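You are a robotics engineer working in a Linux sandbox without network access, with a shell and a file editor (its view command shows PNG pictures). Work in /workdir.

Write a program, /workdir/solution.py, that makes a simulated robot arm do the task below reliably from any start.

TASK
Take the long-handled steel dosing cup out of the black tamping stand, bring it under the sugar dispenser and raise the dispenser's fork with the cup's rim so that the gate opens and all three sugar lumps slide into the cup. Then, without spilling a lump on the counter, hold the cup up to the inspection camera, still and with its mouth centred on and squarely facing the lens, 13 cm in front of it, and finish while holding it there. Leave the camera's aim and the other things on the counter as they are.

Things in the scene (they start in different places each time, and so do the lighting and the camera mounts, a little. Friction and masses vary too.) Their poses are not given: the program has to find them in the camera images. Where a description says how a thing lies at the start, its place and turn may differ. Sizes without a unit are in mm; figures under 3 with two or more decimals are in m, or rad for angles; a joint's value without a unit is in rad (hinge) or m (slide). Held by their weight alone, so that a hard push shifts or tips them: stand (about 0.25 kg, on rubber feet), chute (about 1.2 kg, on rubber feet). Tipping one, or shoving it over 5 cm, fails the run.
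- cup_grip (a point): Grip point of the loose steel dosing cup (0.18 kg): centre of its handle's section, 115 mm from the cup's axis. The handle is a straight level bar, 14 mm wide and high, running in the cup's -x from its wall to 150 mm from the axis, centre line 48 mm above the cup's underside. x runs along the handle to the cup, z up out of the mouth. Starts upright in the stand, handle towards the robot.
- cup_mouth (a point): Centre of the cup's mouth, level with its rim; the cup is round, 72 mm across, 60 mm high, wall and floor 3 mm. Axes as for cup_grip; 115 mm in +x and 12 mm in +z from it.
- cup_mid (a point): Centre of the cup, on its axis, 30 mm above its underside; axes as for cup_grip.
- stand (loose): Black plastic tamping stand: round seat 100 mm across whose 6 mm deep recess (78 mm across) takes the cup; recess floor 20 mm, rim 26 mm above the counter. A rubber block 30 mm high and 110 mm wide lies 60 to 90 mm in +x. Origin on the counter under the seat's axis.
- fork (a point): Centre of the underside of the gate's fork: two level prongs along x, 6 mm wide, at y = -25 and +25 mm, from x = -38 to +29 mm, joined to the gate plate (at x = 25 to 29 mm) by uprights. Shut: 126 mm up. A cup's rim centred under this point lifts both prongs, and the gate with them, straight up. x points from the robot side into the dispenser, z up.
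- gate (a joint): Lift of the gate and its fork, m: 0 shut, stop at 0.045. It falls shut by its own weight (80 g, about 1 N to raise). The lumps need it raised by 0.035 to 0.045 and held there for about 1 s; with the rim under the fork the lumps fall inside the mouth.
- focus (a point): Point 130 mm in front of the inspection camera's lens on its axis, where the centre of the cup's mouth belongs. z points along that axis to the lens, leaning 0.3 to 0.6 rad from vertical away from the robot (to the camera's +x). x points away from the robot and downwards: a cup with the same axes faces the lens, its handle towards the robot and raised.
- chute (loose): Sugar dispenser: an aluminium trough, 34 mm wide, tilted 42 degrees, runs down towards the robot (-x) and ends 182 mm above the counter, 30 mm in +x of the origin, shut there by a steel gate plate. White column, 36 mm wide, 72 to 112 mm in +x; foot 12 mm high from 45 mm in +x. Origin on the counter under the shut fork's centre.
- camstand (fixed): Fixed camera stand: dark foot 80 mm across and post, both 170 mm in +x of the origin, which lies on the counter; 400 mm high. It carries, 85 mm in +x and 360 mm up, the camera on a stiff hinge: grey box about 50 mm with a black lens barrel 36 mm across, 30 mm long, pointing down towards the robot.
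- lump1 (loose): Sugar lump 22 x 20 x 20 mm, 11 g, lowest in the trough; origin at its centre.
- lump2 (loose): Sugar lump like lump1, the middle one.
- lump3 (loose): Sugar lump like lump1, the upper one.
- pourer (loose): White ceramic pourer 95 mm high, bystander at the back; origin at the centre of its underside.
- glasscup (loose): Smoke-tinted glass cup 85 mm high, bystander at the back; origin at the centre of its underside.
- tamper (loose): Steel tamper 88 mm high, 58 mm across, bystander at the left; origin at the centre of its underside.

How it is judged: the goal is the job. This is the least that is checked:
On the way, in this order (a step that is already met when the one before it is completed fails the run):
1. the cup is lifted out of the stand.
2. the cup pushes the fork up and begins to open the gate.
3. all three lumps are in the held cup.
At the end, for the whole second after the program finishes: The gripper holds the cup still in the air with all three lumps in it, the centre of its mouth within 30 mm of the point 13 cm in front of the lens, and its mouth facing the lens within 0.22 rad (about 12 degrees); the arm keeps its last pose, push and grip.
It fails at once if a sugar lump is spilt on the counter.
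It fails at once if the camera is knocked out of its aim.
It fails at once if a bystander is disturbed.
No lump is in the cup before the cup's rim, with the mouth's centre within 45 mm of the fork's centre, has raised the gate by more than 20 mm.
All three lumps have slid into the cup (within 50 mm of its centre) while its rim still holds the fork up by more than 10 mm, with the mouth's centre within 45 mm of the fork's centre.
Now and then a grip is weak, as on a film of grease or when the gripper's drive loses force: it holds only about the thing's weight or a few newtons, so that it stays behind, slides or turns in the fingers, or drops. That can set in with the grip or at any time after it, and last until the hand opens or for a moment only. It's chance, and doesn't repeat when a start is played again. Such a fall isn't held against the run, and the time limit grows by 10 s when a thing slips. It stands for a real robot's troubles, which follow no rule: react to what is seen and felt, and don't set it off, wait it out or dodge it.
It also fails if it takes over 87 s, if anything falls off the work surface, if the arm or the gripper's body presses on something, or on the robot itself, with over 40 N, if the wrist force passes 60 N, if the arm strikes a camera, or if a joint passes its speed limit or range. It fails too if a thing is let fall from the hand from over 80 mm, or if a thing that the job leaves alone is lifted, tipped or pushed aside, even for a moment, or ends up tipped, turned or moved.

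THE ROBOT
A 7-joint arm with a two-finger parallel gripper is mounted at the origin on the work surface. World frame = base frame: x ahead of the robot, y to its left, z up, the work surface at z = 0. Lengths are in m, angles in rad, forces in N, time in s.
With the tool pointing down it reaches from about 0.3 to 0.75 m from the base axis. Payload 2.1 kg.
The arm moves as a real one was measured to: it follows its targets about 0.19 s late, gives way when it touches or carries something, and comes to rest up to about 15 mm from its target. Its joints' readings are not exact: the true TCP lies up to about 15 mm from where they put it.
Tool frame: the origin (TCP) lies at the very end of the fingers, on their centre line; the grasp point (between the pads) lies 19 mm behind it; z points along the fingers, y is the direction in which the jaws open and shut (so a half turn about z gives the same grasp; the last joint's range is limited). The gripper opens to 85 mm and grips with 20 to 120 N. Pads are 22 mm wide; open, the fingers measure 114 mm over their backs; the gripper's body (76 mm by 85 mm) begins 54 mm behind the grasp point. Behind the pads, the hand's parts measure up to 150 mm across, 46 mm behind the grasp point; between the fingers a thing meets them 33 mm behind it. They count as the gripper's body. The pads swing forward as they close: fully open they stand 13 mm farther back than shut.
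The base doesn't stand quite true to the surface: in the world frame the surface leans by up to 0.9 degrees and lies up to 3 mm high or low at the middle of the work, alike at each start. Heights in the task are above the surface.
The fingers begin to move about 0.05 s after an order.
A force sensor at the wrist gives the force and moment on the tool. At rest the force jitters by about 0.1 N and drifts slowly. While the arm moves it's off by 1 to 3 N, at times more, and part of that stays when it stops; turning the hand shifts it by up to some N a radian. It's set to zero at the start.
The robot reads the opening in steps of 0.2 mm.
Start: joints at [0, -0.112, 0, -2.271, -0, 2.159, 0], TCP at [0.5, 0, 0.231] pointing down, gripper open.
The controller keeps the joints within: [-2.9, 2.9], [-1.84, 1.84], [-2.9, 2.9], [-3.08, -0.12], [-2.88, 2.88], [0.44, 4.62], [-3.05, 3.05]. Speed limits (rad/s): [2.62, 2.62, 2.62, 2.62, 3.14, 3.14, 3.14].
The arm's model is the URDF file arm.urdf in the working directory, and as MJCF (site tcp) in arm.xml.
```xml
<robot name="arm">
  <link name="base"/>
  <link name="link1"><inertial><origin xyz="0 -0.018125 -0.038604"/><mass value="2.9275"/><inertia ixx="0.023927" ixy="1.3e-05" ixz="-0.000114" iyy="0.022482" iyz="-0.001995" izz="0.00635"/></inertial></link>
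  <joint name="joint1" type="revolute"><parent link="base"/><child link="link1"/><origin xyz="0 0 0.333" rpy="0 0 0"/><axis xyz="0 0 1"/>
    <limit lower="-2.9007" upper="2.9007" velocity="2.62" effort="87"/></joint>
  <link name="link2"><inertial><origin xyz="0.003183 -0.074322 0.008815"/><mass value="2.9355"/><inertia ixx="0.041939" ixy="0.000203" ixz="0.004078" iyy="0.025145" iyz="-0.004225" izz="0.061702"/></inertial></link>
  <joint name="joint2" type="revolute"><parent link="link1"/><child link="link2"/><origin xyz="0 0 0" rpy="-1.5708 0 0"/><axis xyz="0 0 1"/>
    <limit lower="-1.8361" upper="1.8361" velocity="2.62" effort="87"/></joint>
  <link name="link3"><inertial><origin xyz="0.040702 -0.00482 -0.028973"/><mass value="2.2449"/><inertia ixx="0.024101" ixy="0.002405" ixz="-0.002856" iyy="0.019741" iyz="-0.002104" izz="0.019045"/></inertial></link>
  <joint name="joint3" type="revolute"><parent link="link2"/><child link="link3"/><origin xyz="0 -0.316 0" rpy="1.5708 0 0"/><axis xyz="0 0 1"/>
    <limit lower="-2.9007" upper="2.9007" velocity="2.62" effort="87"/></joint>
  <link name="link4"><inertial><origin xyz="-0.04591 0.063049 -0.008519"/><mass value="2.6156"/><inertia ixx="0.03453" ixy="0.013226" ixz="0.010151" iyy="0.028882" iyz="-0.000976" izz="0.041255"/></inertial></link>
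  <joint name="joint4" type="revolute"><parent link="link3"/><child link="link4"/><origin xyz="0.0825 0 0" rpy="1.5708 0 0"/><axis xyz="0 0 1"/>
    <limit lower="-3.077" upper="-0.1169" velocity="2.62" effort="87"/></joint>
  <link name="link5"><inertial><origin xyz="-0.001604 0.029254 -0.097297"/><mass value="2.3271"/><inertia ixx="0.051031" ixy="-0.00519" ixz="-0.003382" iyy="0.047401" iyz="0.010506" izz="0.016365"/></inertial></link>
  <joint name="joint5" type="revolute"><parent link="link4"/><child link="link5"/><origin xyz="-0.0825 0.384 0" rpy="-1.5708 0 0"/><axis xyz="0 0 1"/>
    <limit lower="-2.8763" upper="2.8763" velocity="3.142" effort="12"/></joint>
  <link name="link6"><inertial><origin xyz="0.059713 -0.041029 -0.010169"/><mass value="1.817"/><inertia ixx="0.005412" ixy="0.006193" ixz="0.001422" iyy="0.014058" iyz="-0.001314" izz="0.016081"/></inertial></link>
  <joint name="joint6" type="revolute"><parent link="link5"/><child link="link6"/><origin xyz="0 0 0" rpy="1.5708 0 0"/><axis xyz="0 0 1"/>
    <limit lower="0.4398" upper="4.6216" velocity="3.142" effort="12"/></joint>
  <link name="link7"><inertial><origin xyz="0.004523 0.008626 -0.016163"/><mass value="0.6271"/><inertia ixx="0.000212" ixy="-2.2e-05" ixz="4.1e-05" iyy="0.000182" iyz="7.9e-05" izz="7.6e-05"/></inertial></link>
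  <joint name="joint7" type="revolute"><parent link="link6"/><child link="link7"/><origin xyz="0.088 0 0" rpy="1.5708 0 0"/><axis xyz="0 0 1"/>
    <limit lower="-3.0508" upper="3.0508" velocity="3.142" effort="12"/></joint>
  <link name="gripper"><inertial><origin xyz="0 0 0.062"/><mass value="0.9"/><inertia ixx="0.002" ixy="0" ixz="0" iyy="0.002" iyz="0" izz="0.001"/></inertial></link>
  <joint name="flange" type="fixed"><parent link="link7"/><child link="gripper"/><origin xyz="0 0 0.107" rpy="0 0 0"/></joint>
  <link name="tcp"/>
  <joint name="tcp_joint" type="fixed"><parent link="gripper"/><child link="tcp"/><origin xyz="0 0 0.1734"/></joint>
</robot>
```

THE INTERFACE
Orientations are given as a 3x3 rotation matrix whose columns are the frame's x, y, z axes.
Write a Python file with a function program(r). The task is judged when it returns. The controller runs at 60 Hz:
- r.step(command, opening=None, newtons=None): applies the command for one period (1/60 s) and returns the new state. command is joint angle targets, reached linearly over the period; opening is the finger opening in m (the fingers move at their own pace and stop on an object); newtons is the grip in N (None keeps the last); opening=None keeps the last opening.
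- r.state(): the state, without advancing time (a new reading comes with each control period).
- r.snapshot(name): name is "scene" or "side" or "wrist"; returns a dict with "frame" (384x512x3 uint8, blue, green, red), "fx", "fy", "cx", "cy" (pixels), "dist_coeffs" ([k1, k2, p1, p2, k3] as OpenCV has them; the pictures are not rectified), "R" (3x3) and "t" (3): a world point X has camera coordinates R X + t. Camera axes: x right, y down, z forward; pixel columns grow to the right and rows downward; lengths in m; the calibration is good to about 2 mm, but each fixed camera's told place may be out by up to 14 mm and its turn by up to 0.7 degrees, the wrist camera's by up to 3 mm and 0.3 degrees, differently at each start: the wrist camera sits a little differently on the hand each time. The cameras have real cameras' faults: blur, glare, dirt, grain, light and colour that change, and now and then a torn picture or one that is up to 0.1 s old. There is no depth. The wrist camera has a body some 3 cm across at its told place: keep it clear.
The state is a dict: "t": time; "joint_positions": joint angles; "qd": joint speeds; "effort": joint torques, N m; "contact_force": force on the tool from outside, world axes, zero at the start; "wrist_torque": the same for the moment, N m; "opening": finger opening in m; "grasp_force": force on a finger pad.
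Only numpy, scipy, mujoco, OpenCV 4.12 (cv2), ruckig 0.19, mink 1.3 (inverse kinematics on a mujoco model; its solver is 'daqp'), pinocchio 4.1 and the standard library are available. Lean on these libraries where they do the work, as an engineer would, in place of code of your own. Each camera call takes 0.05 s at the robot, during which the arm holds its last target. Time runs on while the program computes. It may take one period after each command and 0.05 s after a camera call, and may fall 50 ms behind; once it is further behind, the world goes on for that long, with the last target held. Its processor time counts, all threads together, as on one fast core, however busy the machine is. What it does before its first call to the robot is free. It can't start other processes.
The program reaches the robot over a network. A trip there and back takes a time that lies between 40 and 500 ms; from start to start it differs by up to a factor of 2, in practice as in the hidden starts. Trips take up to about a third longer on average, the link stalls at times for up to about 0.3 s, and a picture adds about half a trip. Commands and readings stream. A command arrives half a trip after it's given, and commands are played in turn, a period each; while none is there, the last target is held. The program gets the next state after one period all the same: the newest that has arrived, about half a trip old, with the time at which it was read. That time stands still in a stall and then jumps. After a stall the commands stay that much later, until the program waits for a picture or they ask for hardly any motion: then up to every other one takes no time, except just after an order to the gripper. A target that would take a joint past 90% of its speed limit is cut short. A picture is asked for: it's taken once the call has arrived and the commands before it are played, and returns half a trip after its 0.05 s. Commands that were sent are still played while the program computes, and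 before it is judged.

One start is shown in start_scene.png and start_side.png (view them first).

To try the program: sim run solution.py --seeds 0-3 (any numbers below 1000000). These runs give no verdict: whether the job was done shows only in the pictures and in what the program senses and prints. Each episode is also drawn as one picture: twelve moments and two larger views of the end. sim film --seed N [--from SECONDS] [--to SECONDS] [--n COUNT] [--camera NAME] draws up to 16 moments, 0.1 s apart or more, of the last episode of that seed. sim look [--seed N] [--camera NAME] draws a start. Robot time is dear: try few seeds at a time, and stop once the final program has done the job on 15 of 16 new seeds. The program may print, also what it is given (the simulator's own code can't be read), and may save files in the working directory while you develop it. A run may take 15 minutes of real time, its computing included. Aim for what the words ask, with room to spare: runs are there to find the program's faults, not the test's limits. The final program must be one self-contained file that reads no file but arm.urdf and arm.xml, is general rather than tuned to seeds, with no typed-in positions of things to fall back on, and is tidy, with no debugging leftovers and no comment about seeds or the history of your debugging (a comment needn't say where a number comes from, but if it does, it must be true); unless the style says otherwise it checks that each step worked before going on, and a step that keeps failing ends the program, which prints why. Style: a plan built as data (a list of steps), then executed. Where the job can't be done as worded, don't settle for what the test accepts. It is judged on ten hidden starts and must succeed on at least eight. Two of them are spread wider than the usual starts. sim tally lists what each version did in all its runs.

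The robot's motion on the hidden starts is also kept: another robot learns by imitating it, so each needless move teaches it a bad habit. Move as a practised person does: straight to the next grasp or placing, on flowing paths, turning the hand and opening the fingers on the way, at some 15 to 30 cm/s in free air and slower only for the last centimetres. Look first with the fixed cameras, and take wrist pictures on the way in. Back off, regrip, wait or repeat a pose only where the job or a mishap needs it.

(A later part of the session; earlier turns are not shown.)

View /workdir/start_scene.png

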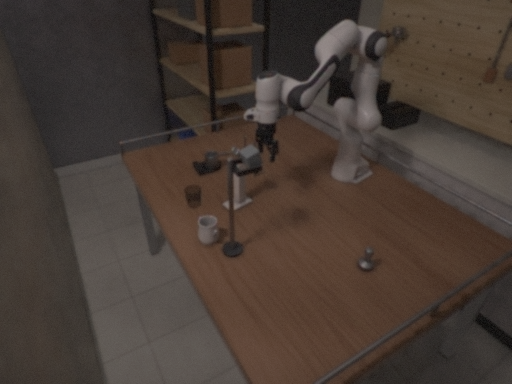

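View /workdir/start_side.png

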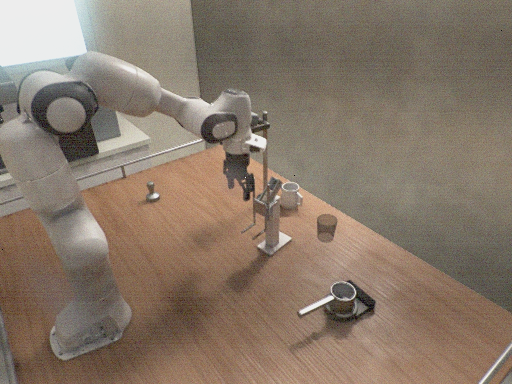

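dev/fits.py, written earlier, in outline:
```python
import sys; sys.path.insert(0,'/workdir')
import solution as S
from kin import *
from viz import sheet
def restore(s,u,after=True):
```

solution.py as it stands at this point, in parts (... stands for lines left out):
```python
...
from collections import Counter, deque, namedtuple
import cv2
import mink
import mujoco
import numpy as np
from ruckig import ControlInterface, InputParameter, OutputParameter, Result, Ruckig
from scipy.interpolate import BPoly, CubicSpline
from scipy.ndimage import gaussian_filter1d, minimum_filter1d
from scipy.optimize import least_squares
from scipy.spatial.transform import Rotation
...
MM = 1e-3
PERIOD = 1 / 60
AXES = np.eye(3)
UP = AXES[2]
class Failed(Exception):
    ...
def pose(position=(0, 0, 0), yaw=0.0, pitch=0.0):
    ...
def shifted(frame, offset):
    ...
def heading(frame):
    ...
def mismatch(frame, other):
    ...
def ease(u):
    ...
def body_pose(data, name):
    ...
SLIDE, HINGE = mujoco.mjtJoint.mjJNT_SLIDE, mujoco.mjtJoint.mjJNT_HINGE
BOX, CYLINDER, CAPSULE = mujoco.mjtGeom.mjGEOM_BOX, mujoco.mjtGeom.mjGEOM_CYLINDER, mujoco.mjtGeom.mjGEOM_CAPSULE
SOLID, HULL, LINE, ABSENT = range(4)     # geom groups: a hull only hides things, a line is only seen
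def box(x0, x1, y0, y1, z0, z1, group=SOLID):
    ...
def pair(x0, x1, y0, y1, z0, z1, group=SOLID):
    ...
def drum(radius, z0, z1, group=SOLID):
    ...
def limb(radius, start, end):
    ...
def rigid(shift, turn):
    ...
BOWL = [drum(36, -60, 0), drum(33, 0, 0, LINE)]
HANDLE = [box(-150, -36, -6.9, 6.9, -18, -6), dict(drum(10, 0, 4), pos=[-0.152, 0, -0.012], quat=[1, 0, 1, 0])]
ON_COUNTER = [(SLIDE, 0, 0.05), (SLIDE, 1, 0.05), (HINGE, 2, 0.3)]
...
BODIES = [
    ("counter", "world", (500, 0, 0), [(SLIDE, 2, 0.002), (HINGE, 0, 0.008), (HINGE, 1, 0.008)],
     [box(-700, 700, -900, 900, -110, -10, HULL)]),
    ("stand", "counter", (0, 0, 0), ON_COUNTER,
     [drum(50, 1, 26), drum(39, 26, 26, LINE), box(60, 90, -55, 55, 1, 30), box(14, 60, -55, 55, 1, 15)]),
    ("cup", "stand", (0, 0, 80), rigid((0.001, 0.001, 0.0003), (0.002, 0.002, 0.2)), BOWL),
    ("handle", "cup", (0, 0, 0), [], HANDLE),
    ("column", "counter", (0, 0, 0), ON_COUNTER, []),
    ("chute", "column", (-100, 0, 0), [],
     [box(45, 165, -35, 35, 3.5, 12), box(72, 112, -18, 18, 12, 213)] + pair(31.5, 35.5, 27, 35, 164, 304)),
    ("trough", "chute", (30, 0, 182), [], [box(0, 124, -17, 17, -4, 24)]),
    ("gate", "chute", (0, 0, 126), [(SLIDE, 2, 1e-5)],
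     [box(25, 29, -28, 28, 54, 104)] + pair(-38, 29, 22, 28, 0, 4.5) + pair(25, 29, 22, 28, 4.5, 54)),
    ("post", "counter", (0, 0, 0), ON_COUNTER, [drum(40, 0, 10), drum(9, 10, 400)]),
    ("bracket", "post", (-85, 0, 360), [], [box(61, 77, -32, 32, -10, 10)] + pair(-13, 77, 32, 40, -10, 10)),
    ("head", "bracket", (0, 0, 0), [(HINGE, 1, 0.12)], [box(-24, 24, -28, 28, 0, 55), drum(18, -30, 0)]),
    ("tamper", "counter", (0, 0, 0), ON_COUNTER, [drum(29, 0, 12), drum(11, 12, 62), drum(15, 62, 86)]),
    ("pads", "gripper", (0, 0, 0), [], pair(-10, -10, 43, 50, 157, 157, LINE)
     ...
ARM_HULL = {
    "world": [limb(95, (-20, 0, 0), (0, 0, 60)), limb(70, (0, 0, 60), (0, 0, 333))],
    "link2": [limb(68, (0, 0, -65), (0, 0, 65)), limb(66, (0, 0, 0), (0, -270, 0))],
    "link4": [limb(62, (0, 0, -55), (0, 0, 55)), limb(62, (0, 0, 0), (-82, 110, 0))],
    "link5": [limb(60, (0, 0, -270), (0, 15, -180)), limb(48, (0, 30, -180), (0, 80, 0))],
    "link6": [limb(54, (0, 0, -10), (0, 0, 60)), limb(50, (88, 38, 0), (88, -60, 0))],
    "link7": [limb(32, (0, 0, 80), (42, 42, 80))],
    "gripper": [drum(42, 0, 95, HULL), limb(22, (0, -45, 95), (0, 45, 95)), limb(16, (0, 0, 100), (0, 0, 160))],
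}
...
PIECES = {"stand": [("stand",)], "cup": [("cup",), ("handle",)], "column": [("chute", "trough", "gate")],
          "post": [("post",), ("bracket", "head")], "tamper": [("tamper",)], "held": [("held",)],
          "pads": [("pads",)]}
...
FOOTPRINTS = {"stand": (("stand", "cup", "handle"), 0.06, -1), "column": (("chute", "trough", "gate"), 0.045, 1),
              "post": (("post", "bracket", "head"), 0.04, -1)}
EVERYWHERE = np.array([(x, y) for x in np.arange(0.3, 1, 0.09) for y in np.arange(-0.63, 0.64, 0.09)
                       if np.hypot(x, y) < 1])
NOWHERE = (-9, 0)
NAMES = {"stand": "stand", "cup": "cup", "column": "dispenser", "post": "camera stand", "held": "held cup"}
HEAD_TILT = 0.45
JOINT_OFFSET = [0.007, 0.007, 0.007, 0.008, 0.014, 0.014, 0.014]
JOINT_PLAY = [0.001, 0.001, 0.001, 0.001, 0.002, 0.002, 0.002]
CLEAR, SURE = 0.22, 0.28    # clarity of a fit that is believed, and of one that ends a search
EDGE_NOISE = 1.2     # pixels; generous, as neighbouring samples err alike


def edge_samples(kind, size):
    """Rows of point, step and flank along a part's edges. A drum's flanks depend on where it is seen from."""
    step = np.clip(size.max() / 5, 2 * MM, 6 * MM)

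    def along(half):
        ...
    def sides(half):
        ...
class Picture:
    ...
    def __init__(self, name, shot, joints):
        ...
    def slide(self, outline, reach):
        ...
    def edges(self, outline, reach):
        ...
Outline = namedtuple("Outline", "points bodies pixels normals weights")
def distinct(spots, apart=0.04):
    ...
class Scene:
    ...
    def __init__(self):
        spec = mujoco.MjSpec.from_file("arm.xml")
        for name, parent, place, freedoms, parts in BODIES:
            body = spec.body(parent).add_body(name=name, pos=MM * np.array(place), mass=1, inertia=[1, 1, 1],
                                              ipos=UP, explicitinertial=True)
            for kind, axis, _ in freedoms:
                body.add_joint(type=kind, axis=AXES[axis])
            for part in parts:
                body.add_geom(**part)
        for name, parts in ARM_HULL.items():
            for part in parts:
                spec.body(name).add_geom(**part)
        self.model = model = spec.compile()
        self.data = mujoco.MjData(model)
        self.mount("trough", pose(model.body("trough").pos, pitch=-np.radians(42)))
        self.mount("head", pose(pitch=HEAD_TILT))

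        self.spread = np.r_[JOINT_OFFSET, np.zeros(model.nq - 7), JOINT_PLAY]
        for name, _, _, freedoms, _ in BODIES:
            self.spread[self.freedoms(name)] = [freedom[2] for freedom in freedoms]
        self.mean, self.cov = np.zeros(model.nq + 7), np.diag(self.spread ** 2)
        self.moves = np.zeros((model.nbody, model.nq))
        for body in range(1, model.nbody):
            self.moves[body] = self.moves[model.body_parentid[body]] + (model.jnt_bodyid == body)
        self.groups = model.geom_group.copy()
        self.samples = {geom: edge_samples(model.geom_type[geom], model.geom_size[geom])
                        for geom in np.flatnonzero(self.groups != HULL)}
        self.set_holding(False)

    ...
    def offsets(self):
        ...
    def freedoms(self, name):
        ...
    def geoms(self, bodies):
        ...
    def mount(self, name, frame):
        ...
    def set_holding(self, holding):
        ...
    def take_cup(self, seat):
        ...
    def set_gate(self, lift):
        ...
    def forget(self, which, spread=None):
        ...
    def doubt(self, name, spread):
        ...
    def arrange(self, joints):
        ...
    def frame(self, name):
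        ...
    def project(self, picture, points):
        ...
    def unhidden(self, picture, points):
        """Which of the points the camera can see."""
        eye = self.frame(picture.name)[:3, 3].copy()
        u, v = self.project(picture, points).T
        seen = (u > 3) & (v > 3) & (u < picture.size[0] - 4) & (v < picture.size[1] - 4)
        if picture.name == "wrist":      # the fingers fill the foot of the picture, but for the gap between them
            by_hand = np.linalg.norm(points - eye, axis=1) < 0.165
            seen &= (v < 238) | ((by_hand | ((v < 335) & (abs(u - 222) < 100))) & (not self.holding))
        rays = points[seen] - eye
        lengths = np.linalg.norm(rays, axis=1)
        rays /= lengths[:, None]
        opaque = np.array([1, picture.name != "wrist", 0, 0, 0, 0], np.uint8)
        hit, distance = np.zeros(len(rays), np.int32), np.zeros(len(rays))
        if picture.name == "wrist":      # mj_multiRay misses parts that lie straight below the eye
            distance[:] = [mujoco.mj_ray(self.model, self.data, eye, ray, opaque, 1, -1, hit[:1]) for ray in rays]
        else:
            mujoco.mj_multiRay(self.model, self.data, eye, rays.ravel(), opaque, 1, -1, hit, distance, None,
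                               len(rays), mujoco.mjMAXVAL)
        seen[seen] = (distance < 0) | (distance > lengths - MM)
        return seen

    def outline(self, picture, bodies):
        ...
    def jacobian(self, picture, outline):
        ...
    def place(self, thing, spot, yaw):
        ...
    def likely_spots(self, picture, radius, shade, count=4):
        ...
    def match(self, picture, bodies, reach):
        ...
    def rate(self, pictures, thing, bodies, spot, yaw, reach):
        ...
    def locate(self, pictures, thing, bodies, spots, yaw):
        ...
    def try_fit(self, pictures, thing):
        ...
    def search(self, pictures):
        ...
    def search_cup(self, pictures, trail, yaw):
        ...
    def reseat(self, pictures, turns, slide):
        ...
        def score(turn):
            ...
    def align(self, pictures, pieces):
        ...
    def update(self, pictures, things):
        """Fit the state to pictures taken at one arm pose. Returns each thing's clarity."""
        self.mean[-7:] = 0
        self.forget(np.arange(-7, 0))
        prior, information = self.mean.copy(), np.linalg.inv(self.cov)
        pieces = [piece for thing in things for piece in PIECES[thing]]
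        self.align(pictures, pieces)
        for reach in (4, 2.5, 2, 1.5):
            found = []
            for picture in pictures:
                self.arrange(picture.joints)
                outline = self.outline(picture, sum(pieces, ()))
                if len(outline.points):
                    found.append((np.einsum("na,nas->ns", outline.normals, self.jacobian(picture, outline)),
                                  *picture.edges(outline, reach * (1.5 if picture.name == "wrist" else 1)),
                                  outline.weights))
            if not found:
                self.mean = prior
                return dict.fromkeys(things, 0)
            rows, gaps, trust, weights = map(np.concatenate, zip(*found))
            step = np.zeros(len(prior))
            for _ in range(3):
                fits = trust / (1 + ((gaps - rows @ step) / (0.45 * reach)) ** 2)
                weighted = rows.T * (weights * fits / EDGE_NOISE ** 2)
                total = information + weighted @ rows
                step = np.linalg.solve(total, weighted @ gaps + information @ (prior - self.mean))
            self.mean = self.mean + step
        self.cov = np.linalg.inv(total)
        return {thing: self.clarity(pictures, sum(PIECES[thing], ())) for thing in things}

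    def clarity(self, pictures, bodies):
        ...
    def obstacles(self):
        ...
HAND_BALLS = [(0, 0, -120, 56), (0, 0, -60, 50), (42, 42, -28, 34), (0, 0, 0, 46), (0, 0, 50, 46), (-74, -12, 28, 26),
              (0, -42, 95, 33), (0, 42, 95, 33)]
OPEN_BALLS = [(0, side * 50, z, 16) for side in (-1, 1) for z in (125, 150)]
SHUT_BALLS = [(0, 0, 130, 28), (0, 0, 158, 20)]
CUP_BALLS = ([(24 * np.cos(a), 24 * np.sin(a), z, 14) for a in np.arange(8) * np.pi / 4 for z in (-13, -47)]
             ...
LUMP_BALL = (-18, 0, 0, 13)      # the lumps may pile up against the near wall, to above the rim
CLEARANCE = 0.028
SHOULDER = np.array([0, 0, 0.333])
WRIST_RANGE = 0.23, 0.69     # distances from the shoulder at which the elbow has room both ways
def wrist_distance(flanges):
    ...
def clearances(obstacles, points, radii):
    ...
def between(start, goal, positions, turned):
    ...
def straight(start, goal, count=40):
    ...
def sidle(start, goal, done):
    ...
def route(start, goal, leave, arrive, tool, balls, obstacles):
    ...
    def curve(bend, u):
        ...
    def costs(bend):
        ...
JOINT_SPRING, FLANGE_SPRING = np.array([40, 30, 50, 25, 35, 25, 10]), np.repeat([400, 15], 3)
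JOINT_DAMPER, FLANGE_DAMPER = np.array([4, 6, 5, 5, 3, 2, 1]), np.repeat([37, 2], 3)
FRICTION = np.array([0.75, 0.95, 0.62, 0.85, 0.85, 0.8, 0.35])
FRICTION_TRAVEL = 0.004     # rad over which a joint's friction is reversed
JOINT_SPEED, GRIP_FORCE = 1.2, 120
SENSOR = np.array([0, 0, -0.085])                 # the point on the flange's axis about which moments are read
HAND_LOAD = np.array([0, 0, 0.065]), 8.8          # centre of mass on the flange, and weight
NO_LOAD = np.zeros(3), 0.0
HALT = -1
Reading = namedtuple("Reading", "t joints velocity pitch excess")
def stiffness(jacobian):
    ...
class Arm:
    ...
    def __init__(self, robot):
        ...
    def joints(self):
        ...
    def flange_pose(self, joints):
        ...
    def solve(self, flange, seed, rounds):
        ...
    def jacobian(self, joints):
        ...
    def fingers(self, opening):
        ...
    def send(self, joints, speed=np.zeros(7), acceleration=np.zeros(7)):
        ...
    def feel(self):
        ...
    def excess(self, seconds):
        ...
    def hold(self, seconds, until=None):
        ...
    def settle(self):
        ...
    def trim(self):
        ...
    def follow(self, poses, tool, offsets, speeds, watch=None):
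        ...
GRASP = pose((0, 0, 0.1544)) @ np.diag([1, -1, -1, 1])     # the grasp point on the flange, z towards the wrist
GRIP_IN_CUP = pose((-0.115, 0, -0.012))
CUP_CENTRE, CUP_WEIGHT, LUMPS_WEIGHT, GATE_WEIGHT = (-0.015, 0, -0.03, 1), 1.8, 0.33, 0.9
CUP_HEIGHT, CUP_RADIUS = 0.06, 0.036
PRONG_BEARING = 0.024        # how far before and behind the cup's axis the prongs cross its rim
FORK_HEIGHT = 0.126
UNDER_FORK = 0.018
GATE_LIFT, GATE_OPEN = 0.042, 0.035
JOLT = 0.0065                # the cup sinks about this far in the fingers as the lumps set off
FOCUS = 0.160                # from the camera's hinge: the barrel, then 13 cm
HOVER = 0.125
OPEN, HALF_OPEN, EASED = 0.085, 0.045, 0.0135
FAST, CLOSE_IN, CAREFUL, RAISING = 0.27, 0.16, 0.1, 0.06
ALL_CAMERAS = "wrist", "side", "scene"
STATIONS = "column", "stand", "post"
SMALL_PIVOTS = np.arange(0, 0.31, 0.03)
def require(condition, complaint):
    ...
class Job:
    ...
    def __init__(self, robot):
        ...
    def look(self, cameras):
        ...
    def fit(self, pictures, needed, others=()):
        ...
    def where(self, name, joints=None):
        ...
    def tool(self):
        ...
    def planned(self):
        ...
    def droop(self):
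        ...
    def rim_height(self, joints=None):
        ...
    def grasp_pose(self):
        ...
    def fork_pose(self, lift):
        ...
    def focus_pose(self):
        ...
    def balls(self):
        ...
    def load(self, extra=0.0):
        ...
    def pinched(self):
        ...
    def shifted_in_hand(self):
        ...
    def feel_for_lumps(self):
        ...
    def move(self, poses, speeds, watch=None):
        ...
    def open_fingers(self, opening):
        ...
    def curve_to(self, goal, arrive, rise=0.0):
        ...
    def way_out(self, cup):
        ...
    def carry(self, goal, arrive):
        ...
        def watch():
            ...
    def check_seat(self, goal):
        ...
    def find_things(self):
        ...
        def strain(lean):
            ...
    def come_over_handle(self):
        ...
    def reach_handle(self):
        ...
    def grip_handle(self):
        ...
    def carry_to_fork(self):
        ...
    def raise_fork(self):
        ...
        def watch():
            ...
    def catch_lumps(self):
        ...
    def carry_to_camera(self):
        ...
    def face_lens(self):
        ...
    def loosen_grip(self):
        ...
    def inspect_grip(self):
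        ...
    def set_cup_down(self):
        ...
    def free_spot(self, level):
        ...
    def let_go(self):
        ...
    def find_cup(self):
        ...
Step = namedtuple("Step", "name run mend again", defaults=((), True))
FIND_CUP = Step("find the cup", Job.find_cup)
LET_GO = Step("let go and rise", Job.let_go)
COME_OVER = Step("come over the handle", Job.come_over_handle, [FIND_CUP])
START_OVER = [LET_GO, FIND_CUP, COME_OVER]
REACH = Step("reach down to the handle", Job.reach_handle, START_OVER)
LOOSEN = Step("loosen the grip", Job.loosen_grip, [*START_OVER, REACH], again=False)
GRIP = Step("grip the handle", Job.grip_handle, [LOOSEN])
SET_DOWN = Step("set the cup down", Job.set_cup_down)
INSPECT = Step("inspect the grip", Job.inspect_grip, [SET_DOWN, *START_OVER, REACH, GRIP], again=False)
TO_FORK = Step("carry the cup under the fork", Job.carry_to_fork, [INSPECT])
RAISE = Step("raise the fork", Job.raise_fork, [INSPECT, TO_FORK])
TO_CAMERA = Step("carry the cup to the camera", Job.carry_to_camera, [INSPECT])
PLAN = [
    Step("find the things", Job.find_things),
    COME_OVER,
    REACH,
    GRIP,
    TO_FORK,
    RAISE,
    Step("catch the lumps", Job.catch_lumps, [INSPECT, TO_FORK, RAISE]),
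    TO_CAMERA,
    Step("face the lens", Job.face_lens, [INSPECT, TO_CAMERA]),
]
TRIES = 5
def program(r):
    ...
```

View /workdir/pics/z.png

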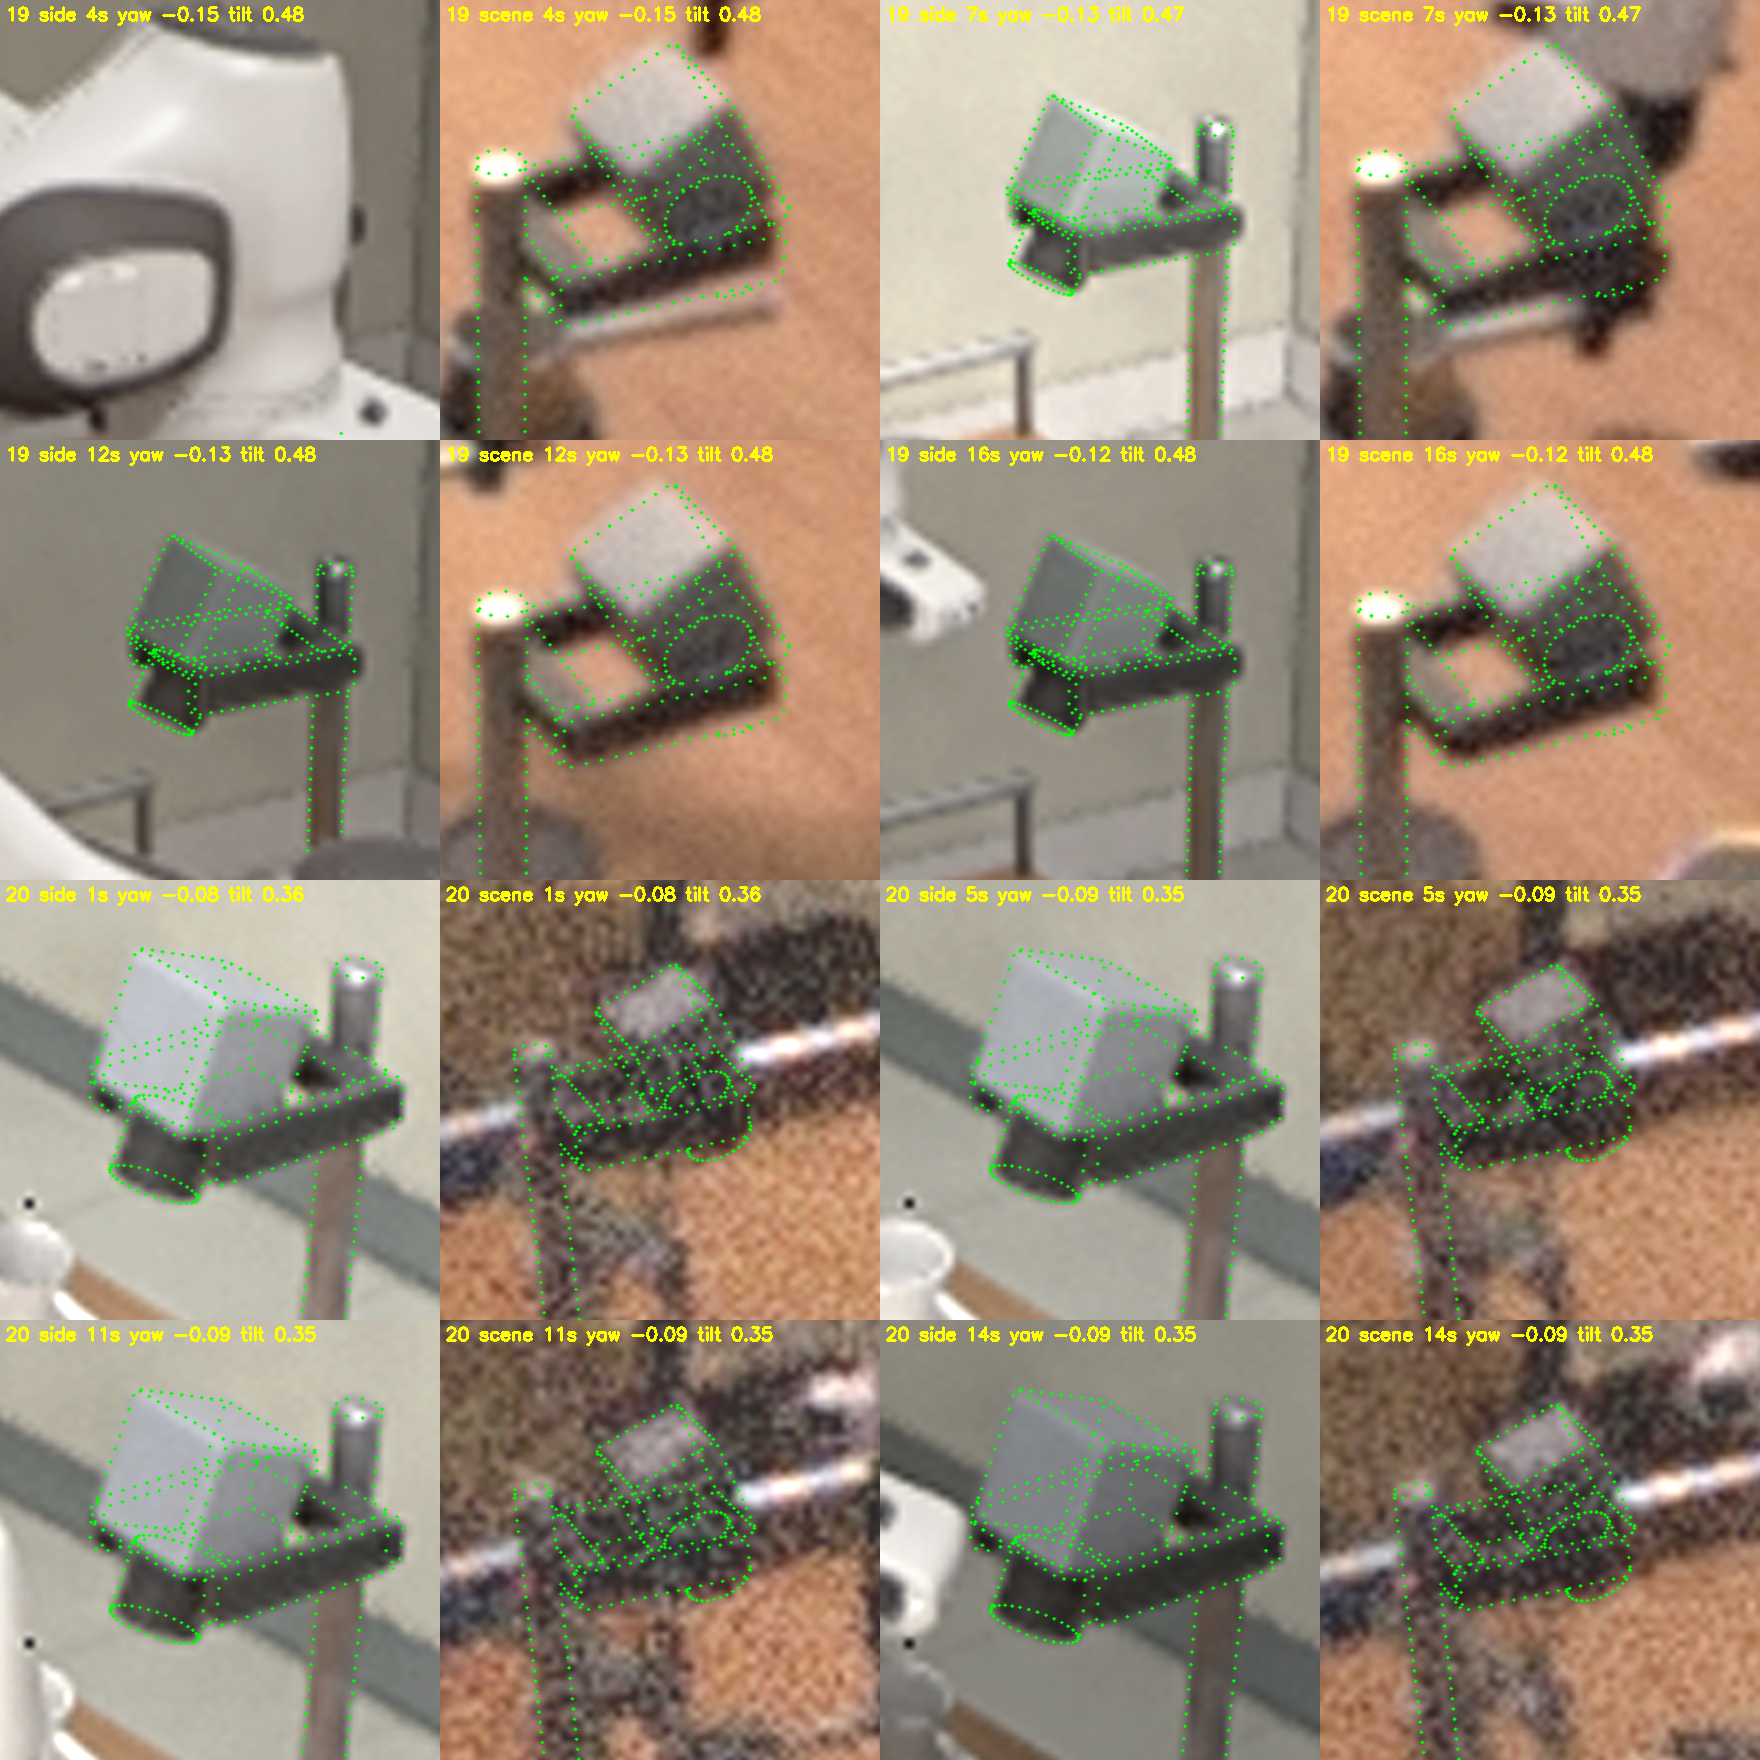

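```bash
cd /workdir && export OMP_NUM_THREADS=1 OPENBLAS_NUM_THREADS=1; cat > dev/t_ray.py <<'E'
from fits import *
import mujoco,time
d=L('r19')
for mode in('as is','no bvh'):
  s=S.Scene()
  if mode!='as is': s.model.body_bvhadr[:]=-1
  for u in d['ups'][-5:]:
    restore(s,u)
    for i,q in zip(u['idx'],u['joints']):
        n,shot,_=d['pics'][i]
        s.arrange(q); eye=s.frame(n)[:3,3].copy()
        P=np.vstack([s.data.geom_xpos[g]+r[:,:3]@s.data.geom_xmat[g].reshape(3,3).T for g,r in s.samples.items()]); rays=P-eye; Ln=np.linalg.norm(rays,axis=1); rays/=Ln[:,None]
        op=np.array([1,n!='wrist',0,0,0,0],np.uint8); hit=np.zeros(len(P),np.int32); D_=np.zeros(len(P)); t0=time.process_time()
        mujoco.mj_multiRay(s.model,s.data,eye,rays.ravel(),op,1,-1,hit,D_,None,len(P),mujoco.mjMAXVAL); t1=time.process_time()
        E=np.array([mujoco.mj_ray(s.model,s.data,eye,r,op,1,-1,hit[:1]) for r in rays]); t2=time.process_time()
        a=(D_<0)|(D_>Ln-.001); b=(E<0)|(E>Ln-.001); print(mode,n,len(P),a.sum(),b.sum(),(a!=b).sum(),f'{(t1-t0)*1e3:.1f} {(t2-t1)*1e3:.1f} ms')
E
python dev/t_ray.py
```

```text
as is wrist 2765 1731 1560 171 0.6 4.1 ms
as is wrist 2765 1745 1608 137 0.6 4.1 ms
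as is side 2765 1567 1297 270 0.7 4.3 ms
as is scene 2765 1567 1346 221 0.7 4.5 ms
as is wrist 2765 1558 1405 153 0.7 4.2 ms
as is side 2765 1529 1274 255 0.8 4.4 ms
as is scene 2765 1678 1473 205 0.7 4.4 ms
as is wrist 2765 1892 1567 325 0.6 4.0 ms
as is side 2765 1885 1619 266 0.6 4.3 ms
as is scene 2765 1689 1468 221 0.6 4.5 ms
no bvh wrist 2765 1560 1560 0 0.9 4.3 ms
no bvh wrist 2765 1608 1608 0 0.9 4.2 ms
no bvh side 2765 1297 1297 0 1.1 4.3 ms
no bvh scene 2765 1346 1346 0 1.1 4.3 ms
no bvh wrist 2765 1405 1405 0 0.9 4.1 ms
no bvh side 2765 1274 1274 0 1.1 4.4 ms
no bvh scene 2765 1473 1473 0 1.1 4.3 ms
no bvh wrist 2765 1567 1567 0 0.8 4.1 ms
no bvh side 2765 1619 1619 0 1.1 4.3 ms
no bvh scene 2765 1468 1468 0 1.1 4.3 ms
```

```bash
cd /workdir && export OMP_NUM_THREADS=1 OPENBLAS_NUM_THREADS=1; python - <<'E'
s=open('solution.py').read()
def rep(a,b,n=1):
    global s
    assert s.count(a)==n,(a,s.count(a)); s=s.replace(a,b)
rep('''        if picture.name == "wrist":      # mj_multiRay misses parts that lie straight below the eye
            distance[:] = [mujoco.mj_ray(self.model, self.data, eye, ray, opaque, 1, -1, hit[:1]) for ray in rays]
        else:
            mujoco.mj_multiRay(self.model, self.data, eye, rays.ravel(), opaque, 1, -1, hit, distance, None,
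                               len(rays), mujoco.mjMAXVAL)
''','''        mujoco.mj_multiRay(self.model, self.data, eye, rays.ravel(), opaque, 1, -1, hit, distance, None, len(rays),
                           mujoco.mjMAXVAL)
''')
rep('''        self.data = mujoco.MjData(model)
        self.mount("trough"''','''        model.body_bvhadr[:] = -1      # without bounding volumes, mj_multiRay tests every part
        self.data = mujoco.MjData(model)
        self.mount("trough"''')
open('solution.py','w').write(s)
E
cat > dev/t_multi.py <<'E'
from fits import *
import time
for i in range(64):
  d=L(f's{i}')
  class R:
    def state(s): return d[0][2]
    def snapshot(s,n): return next(p for m,p,_ in d if m==n)
  j=S.Job(R()); s=j.scene; w,*P=j.look(S.ALL_CAMERAS); t0=time.process_time(); s.search(P); dt=time.process_time()-t0; m0,c0=s.mean.copy(),s.cov.copy(); txt=''
  base=s.update(P,S.STATIONS+('cup',)); mb=s.mean.copy()
  for thing in('post','column'):
    k=s.freedoms(thing)[2]; h=s.freedoms('head')[0]; res=[]
    for dy in(-.15,-.07,.07,.15):
      for tilt in((-.1,.1) if thing=='post' else (0,)):
        s.mean,s.cov=mb.copy(),c0.copy(); s.mean[k]+=dy; s.mean[h]=tilt; c=s.update(P,S.STATIONS+('cup',)); res.append((c[thing],s.mean[k]-mb[k],s.mean[h]-mb[h]))
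    res=np.array(res); b=res[res[:,0].argmax()]
    txt+=f' | {thing} {base[thing]:.3f} yaw {mb[k]:+.2f} best {b[0]-base[thing]:+.3f} d {b[1]:+.2f}'+(f' tilt {mb[h]+.45:.2f} d {b[2]:+.2f} spread {np.ptp(res[:,2]):.2f}' if thing=='post' else '')+f' yawspread {np.ptp(res[:,1]):.2f}'+(' *' if abs(b[1])>.04 or (thing=='post' and abs(b[2])>.04) else '')
  print(f'{i:2d} {dt:.1f}s stand {base["stand"]:.2f}',txt,flush=True)
E
python dev/t_multi.py
```

```text
 0 0.8s stand 0.56  | post 0.583 yaw -0.17 best -0.003 d -0.02 tilt 0.46 d +0.02 spread 0.04 yawspread 0.02 | column 0.508 yaw +0.32 best +0.004 d +0.01 yawspread 0.06
 1 1.0s stand 0.51  | post 0.579 yaw -0.00 best +0.012 d +0.00 tilt 0.56 d -0.03 spread 0.04 yawspread 0.01 | column 0.529 yaw +0.08 best +0.005 d -0.01 yawspread 0.05
 2 0.9s stand 0.52  | post 0.599 yaw -0.16 best +0.006 d +0.00 tilt 0.37 d -0.04 spread 0.05 yawspread 0.01 | column 0.512 yaw -0.53 best +0.002 d -0.02 yawspread 0.04
 3 0.9s stand 0.53  | post 0.659 yaw -0.02 best +0.005 d +0.01 tilt 0.50 d -0.03 spread 0.06 yawspread 0.02 | column 0.524 yaw -0.14 best +0.005 d -0.00 yawspread 0.02
 4 0.9s stand 0.33  | post 0.494 yaw +0.01 best +0.002 d -0.02 tilt 0.37 d +0.05 spread 0.10 yawspread 0.03 * | column 0.375 yaw +0.26 best +0.006 d -0.02 yawspread 0.07
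 5 0.8s stand 0.51  | post 0.598 yaw -0.13 best -0.001 d -0.00 tilt 0.29 d -0.02 spread 0.07 yawspread 0.02 | column 0.451 yaw -0.16 best +0.001 d -0.01 yawspread 0.06
 6 0.9s stand 0.58  | post 0.618 yaw +0.13 best +0.006 d +0.00 tilt 0.49 d -0.01 spread 0.02 yawspread 0.00 | column 0.475 yaw -0.09 best +0.001 d -0.02 yawspread 0.05
 7 0.9s stand 0.54  | post 0.495 yaw -0.09 best -0.002 d -0.02 tilt 0.47 d +0.03 spread 0.05 yawspread 0.03 | column 0.516 yaw -0.05 best +0.001 d +0.01 yawspread 0.03
 8 0.9s stand 0.43  | post 0.538 yaw -0.08 best +0.001 d -0.00 tilt 0.43 d -0.03 spread 0.05 yawspread 0.01 | column 0.515 yaw +0.14 best +0.008 d -0.01 yawspread 0.09
 9 1.3s stand 0.56  | post 0.603 yaw -0.18 best +0.005 d +0.01 tilt 0.40 d -0.02 spread 0.03 yawspread 0.01 | column 0.506 yaw +0.29 best +0.003 d +0.00 yawspread 0.03
10 1.0s stand 0.48  | post 0.535 yaw -0.08 best +0.004 d -0.02 tilt 0.47 d +0.03 spread 0.05 yawspread 0.02 | column 0.522 yaw -0.06 best +0.005 d -0.02 yawspread 0.02
11 0.8s stand 0.42  | post 0.598 yaw +0.01 best +0.007 d -0.00 tilt 0.50 d -0.02 spread 0.03 yawspread 0.00 | column 0.457 yaw -0.27 best -0.001 d -0.01 yawspread 0.02
12 0.9s stand 0.60  | post 0.652 yaw +0.02 best +0.001 d +0.01 tilt 0.39 d -0.01 spread 0.03 yawspread 0.01 | column 0.489 yaw -0.01 best +0.002 d +0.00 yawspread 0.05
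13 1.0s stand 0.56  | post 0.621 yaw +0.10 best +0.007 d +0.01 tilt 0.35 d -0.01 spread 0.04 yawspread 0.01 | column 0.542 yaw -0.45 best +0.002 d -0.00 yawspread 0.03
14 0.9s stand 0.47  | post 0.576 yaw -0.11 best +0.008 d +0.00 tilt 0.54 d -0.04 spread 0.08 yawspread 0.02 | column 0.561 yaw +0.12 best -0.002 d -0.00 yawspread 0.07
15 0.9s stand 0.45  | post 0.446 yaw +0.13 best +0.004 d -0.01 tilt 0.57 d -0.04 spread 0.06 yawspread 0.02 | column 0.546 yaw +0.38 best -0.001 d -0.00 yawspread 0.06
16 1.2s stand 0.62  | post 0.471 yaw +0.09 best +0.011 d -0.02 tilt 0.45 d +0.01 spread 0.06 yawspread 0.03 | column 0.532 yaw -0.11 best +0.004 d +0.04 yawspread 0.06
17 0.9s stand 0.41  | post 0.511 yaw +0.00 best +0.004 d -0.00 tilt 0.56 d +0.02 spread 0.03 yawspread 0.01 | column 0.424 yaw +0.12 best +0.002 d +0.00 yawspread 0.08
18 0.9s stand 0.40  | post 0.568 yaw +0.09 best +0.005 d -0.00 tilt 0.49 d -0.02 spread 0.03 yawspread 0.01 | column 0.490 yaw +0.05 best +0.008 d -0.01 yawspread 0.23
19 1.2s stand 0.59  | post 0.587 yaw -0.01 best +0.018 d -0.01 tilt 0.48 d -0.02 spread 0.04 yawspread 0.01 | column 0.579 yaw -0.26 best -0.001 d +0.01 yawspread 0.02
20 0.8s stand 0.41  | post 0.456 yaw -0.08 best +0.004 d +0.00 tilt 0.36 d -0.02 spread 0.04 yawspread 0.01 | column 0.472 yaw -0.14 best +0.008 d +0.01 yawspread 0.05
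21 0.9s stand 0.37  | post 0.472 yaw +0.04 best +0.017 d -0.02 tilt 0.40 d +0.06 spread 0.08 yawspread 0.04 * | column 0.389 yaw -0.30 best -0.001 d +0.03 yawspread 0.14
22 0.9s stand 0.59  | post 0.675 yaw -0.16 best +0.003 d -0.01 tilt 0.45 d +0.01 spread 0.04 yawspread 0.01 | column 0.557 yaw +0.25 best +0.004 d +0.00 yawspread 0.01
23 0.8s stand 0.42  | post 0.598 yaw -0.04 best +0.009 d -0.01 tilt 0.46 d +0.01 spread 0.03 yawspread 0.00 | column 0.476 yaw +0.14 best +0.005 d +0.00 yawspread 0.03
24 0.9s stand 0.53  | post 0.614 yaw -0.05 best +0.004 d -0.00 tilt 0.42 d -0.02 spread 0.05 yawspread 0.01 | column 0.526 yaw -0.15 best +0.004 d -0.02 yawspread 0.05
25 0.9s stand 0.55  | post 0.479 yaw +0.13 best +0.007 d +0.01 tilt 0.50 d -0.02 spread 0.04 yawspread 0.03 | column 0.489 yaw +0.15 best +0.002 d -0.01 yawspread 0.02
26 0.9s stand 0.49  | post 0.516 yaw -0.04 best +0.008 d -0.00 tilt 0.45 d -0.03 spread 0.05 yawspread 0.02 | column 0.515 yaw -0.13 best +0.002 d +0.00 yawspread 0.06
27 0.9s stand 0.52  | post 0.661 yaw -0.13 best +0.001 d -0.00 tilt 0.32 d -0.02 spread 0.05 yawspread 0.01 | column 0.496 yaw -0.14 best +0.002 d +0.02 yawspread 0.04
28 0.9s stand 0.57  | post 0.533 yaw +0.17 best +0.015 d +0.01 tilt 0.58 d +0.01 spread 0.12 yawspread 0.36 | column 0.577 yaw +0.33 best +0.006 d -0.00 yawspread 0.07
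29 0.9s stand 0.48  | post 0.615 yaw +0.05 best -0.000 d -0.01 tilt 0.37 d +0.01 spread 0.03 yawspread 0.00 | column 0.511 yaw -0.33 best +0.005 d -0.02 yawspread 0.06
30 0.9s stand 0.56  | post 0.603 yaw +0.05 best +0.006 d -0.00 tilt 0.38 d -0.01 spread 0.03 yawspread 0.01 | column 0.470 yaw -0.26 best +0.007 d -0.06 yawspread 0.08 *
31 0.9s stand 0.47  | post 0.562 yaw +0.22 best +0.003 d -0.03 tilt 0.49 d +0.03 spread 0.04 yawspread 0.03 | column 0.455 yaw -0.14 best +0.013 d +0.05 yawspread 0.07 *
32 0.9s stand 0.52  | post 0.670 yaw -0.00 best +0.002 d -0.00 tilt 0.41 d -0.01 spread 0.02 yawspread 0.01 | column 0.548 yaw +0.49 best -0.000 d -0.00 yawspread 0.00
33 0.9s stand 0.50  | post 0.587 yaw -0.17 best +0.008 d -0.03 tilt 0.51 d -0.02 spread 0.05 yawspread 0.03 | column 0.484 yaw +0.11 best +0.002 d -0.02 yawspread 0.02
34 0.9s stand 0.42  | post 0.604 yaw +0.06 best +0.008 d +0.01 tilt 0.32 d -0.03 spread 0.06 yawspread 0.01 | column 0.601 yaw -0.05 best +0.003 d +0.00 yawspread 0.03
35 0.8s stand 0.49  | post 0.609 yaw +0.17 best +0.010 d -0.01 tilt 0.42 d +0.01 spread 0.02 yawspread 0.00 | column 0.476 yaw -0.23 best +0.002 d +0.00 yawspread 0.06
36 0.9s stand 0.57  | post 0.669 yaw -0.03 best -0.002 d -0.00 tilt 0.32 d -0.02 spread 0.05 yawspread 0.01 | column 0.567 yaw +0.20 best +0.014 d +0.01 yawspread 0.02
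37 0.8s stand 0.45  | post 0.543 yaw +0.05 best +0.005 d +0.00 tilt 0.35 d -0.02 spread 0.03 yawspread 0.01 | column 0.526 yaw +0.04 best +0.002 d -0.01 yawspread 0.01
38 0.9s stand 0.48  | post 0.571 yaw -0.16 best +0.005 d -0.01 tilt 0.39 d +0.02 spread 0.03 yawspread 0.01 | column 0.633 yaw +0.40 best -0.004 d +0.00 yawspread 0.08
39 0.9s stand 0.40  | post 0.591 yaw +0.07 best -0.003 d -0.00 tilt 0.43 d +0.01 spread 0.04 yawspread 0.02 | column 0.438 yaw -0.18 best +0.005 d -0.04 yawspread 0.05
40 0.9s stand 0.41  | post 0.590 yaw -0.20 best +0.006 d -0.00 tilt 0.45 d -0.02 spread 0.04 yawspread 0.00 | column 0.512 yaw +0.19 best -0.000 d +0.01 yawspread 0.05
41 0.9s stand 0.48  | post 0.567 yaw +0.11 best +0.003 d -0.01 tilt 0.39 d +0.01 spread 0.06 yawspread 0.01 | column 0.487 yaw +0.30 best +0.013 d -0.01 yawspread 0.01
42 0.9s stand 0.37  | post 0.490 yaw +0.19 best +0.004 d +0.00 tilt 0.42 d +0.02 spread 0.04 yawspread 0.00 | column 0.454 yaw +0.15 best +0.004 d +0.01 yawspread 0.01
43 0.9s stand 0.44  | post 0.522 yaw +0.14 best +0.002 d +0.00 tilt 0.38 d -0.02 spread 0.05 yawspread 0.00 | column 0.409 yaw +0.16 best +0.020 d +0.01 yawspread 0.03
44 0.9s stand 0.50  | post 0.590 yaw -0.05 best +0.001 d -0.00 tilt 0.48 d +0.04 spread 0.08 yawspread 0.01 | column 0.482 yaw +0.27 best +0.003 d +0.01 yawspread 0.01
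45 0.9s stand 0.53  | post 0.498 yaw +0.13 best +0.009 d -0.01 tilt 0.48 d +0.06 spread 0.10 yawspread 0.04 * | column 0.474 yaw -0.07 best +0.003 d +0.01 yawspread 0.03
46 1.0s stand 0.41  | post 0.602 yaw -0.00 best +0.005 d +0.00 tilt 0.50 d -0.02 spread 0.02 yawspread 0.00 | column 0.519 yaw +0.15 best -0.004 d +0.02 yawspread 0.06
47 1.0s stand 0.53  | post 0.509 yaw +0.11 best -0.004 d -0.00 tilt 0.53 d +0.02 spread 0.04 yawspread 0.02 | column 0.483 yaw +0.23 best +0.007 d +0.01 yawspread 0.12
48 0.9s stand 0.42  | post 0.570 yaw -0.17 best +0.005 d -0.00 tilt 0.55 d +0.02 spread 0.05 yawspread 0.01 | column 0.523 yaw +0.22 best +0.000 d +0.00 yawspread 0.04
49 1.0s stand 0.52  | post 0.650 yaw +0.05 best +0.000 d -0.00 tilt 0.34 d +0.02 spread 0.05 yawspread 0.00 | column 0.428 yaw +0.14 best -0.002 d -0.01 yawspread 0.12
50 1.2s stand 0.47  | post 0.499 yaw -0.02 best -0.001 d +0.01 tilt 0.47 d -0.05 spread 0.07 yawspread 0.01 * | column 0.490 yaw +0.12 best +0.009 d -0.00 yawspread 0.04
51 1.0s stand 0.42  | post 0.576 yaw +0.10 best +0.007 d -0.00 tilt 0.42 d -0.02 spread 0.04 yawspread 0.01 | column 0.577 yaw -0.42 best +0.000 d -0.00 yawspread 0.02
52 1.0s stand 0.49  | post 0.548 yaw -0.01 best +0.003 d +0.04 tilt 0.39 d -0.02 spread 0.04 yawspread 0.04 | column 0.501 yaw -0.16 best +0.003 d -0.00 yawspread 0.04
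53 1.3s stand 0.44  | post 0.638 yaw -0.10 best +0.006 d +0.01 tilt 0.32 d -0.02 spread 0.03 yawspread 0.01 | column 0.513 yaw -0.15 best +0.006 d -0.02 yawspread 0.02
54 1.4s stand 0.44  | post 0.530 yaw +0.08 best +0.005 d -0.01 tilt 0.43 d +0.01 spread 0.03 yawspread 0.01 | column 0.402 yaw +0.03 best -0.003 d -0.01 yawspread 0.07
55 1.4s stand 0.43  | post 0.453 yaw +0.02 best +0.006 d +0.00 tilt 0.54 d -0.03 spread 0.07 yawspread 0.01 | column 0.488 yaw +0.23 best -0.002 d -0.01 yawspread 0.04
56 1.1s stand 0.46  | post 0.514 yaw +0.02 best -0.002 d -0.00 tilt 0.51 d -0.01 spread 0.03 yawspread 0.01 | column 0.508 yaw -0.08 best +0.005 d +0.01 yawspread 0.02
57 0.9s stand 0.50  | post 0.542 yaw -0.02 best -0.001 d -0.01 tilt 0.55 d +0.01 spread 0.04 yawspread 0.01 | column 0.552 yaw +0.01 best +0.005 d -0.01 yawspread 0.08
58 0.9s stand 0.38  | post 0.523 yaw -0.09 best +0.001 d -0.00 tilt 0.44 d -0.01 spread 0.02 yawspread 0.01 | column 0.411 yaw -0.34 best +0.004 d +0.02 yawspread 0.06
59 0.9s stand 0.47  | post 0.624 yaw +0.08 best +0.002 d -0.00 tilt 0.49 d +0.01 spread 0.08 yawspread 0.00 | column 0.464 yaw +0.09 best -0.002 d -0.02 yawspread 0.06
60 0.9s stand 0.48  | post 0.568 yaw -0.17 best +0.012 d -0.01 tilt 0.45 d +0.02 spread 0.05 yawspread 0.00 | column 0.457 yaw +0.39 best +0.007 d -0.01 yawspread 0.01
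61 0.9s stand 0.53  | post 0.552 yaw +0.05 best +0.009 d -0.01 tilt 0.33 d +0.02 spread 0.03 yawspread 0.01 | column 0.503 yaw +0.10 best +0.007 d +0.00 yawspread 0.04
62 0.9s stand 0.53  | post 0.480 yaw -0.16 best +0.000 d -0.03 tilt 0.49 d +0.04 spread 0.08 yawspread 0.05 * | column 0.460 yaw +0.30 best +0.005 d +0.03 yawspread 0.04
63 0.8s stand 0.39  | post 0.446 yaw -0.01 best +0.004 d -0.01 tilt 0.47 d +0.01 spread 0.03 yawspread 0.00 | column 0.316 yaw -0.13 best +0.004 d +0.04 yawspread 0.05 *
```

```bash
cd /workdir && export OMP_NUM_THREADS=1 OPENBLAS_NUM_THREADS=1; sed -i 's/        for reach in (4, 2.5, 2, 1.5):/        for reach in EDGE_REACH:/; s/^EDGE_NOISE = 1.2 /EDGE_REACH = 4, 2.5, 2, 1.5     # pixels searched for an edge, in each round of a fit\nEDGE_NOISE = 1.2 /' solution.py; cat > dev/t_conv.py <<'E'
from fits import *
import time
sch={'4':(4,2.5,2,1.5),'4b':(3,2.5,2.5,2),'6':(4,3,2.5,2,2,1.5),'6b':(4,3,3,2.5,2.5,2),'8':(4,3,3,2.5,2.5,2,2,1.5),'ref':(4,)*2+(3,)*6+(2.5,)*6+(2,)*6+(1.5,)*2}
out={k:[] for k in sch}; T={k:0 for k in sch}
for i in range(64):
  d=L(f's{i}')
  class R:
    def state(s): return d[0][2]
    def snapshot(s,n): return next(p for m,p,_ in d if m==n)
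  j=S.Job(R()); s=j.scene; w,*P=j.look(S.ALL_CAMERAS); S.EDGE_REACH=sch['4']; s.search(P); m0,c0=s.mean.copy(),s.cov.copy()
  for k,v in sch.items():
    S.EDGE_REACH=v; s.mean,s.cov=m0.copy(),c0.copy(); t0=time.process_time(); c=s.update(P,S.STATIONS+('cup',)); T[k]+=time.process_time()-t0
    cup=j.where('cup'); out[k].append(np.r_[(j.fork_pose(0)-cup)[:2,3],(j.focus_pose()-cup)[:2,3],c['column'],c['post']])
ref=np.array(out['ref'])
for k in sch:
    e=np.array(out[k])-ref; f=np.linalg.norm(e[:,:2],axis=1)*1e3; g=np.linalg.norm(e[:,2:4],axis=1)*1e3
    print(k,f'fork rms {np.sqrt((f**2).mean()):.1f} max {f.max():.1f} focus rms {np.sqrt((g**2).mean()):.1f} max {g.max():.1f} clarity',e[:,4:].mean(0),f'{T[k]/64:.3f}s')
E
python dev/t_conv.py
```

```text
4 fork rms 1.3 max 4.2 focus rms 2.1 max 10.9 clarity [0.0013 0.0018] 0.079s
4b fork rms 1.5 max 4.0 focus rms 2.3 max 9.0 clarity [0.0019 0.0035] 0.079s
6 fork rms 0.8 max 2.5 focus rms 1.6 max 8.5 clarity [0.001  0.0016] 0.105s
6b fork rms 1.2 max 4.5 focus rms 2.3 max 9.9 clarity [0.002  0.0039] 0.107s
8 fork rms 0.7 max 2.4 focus rms 1.3 max 5.9 clarity [0.0009 0.0015] 0.131s
ref fork rms 0.0 max 0.0 focus rms 0.0 max 0.0 clarity [0. 0.] 0.314s
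```

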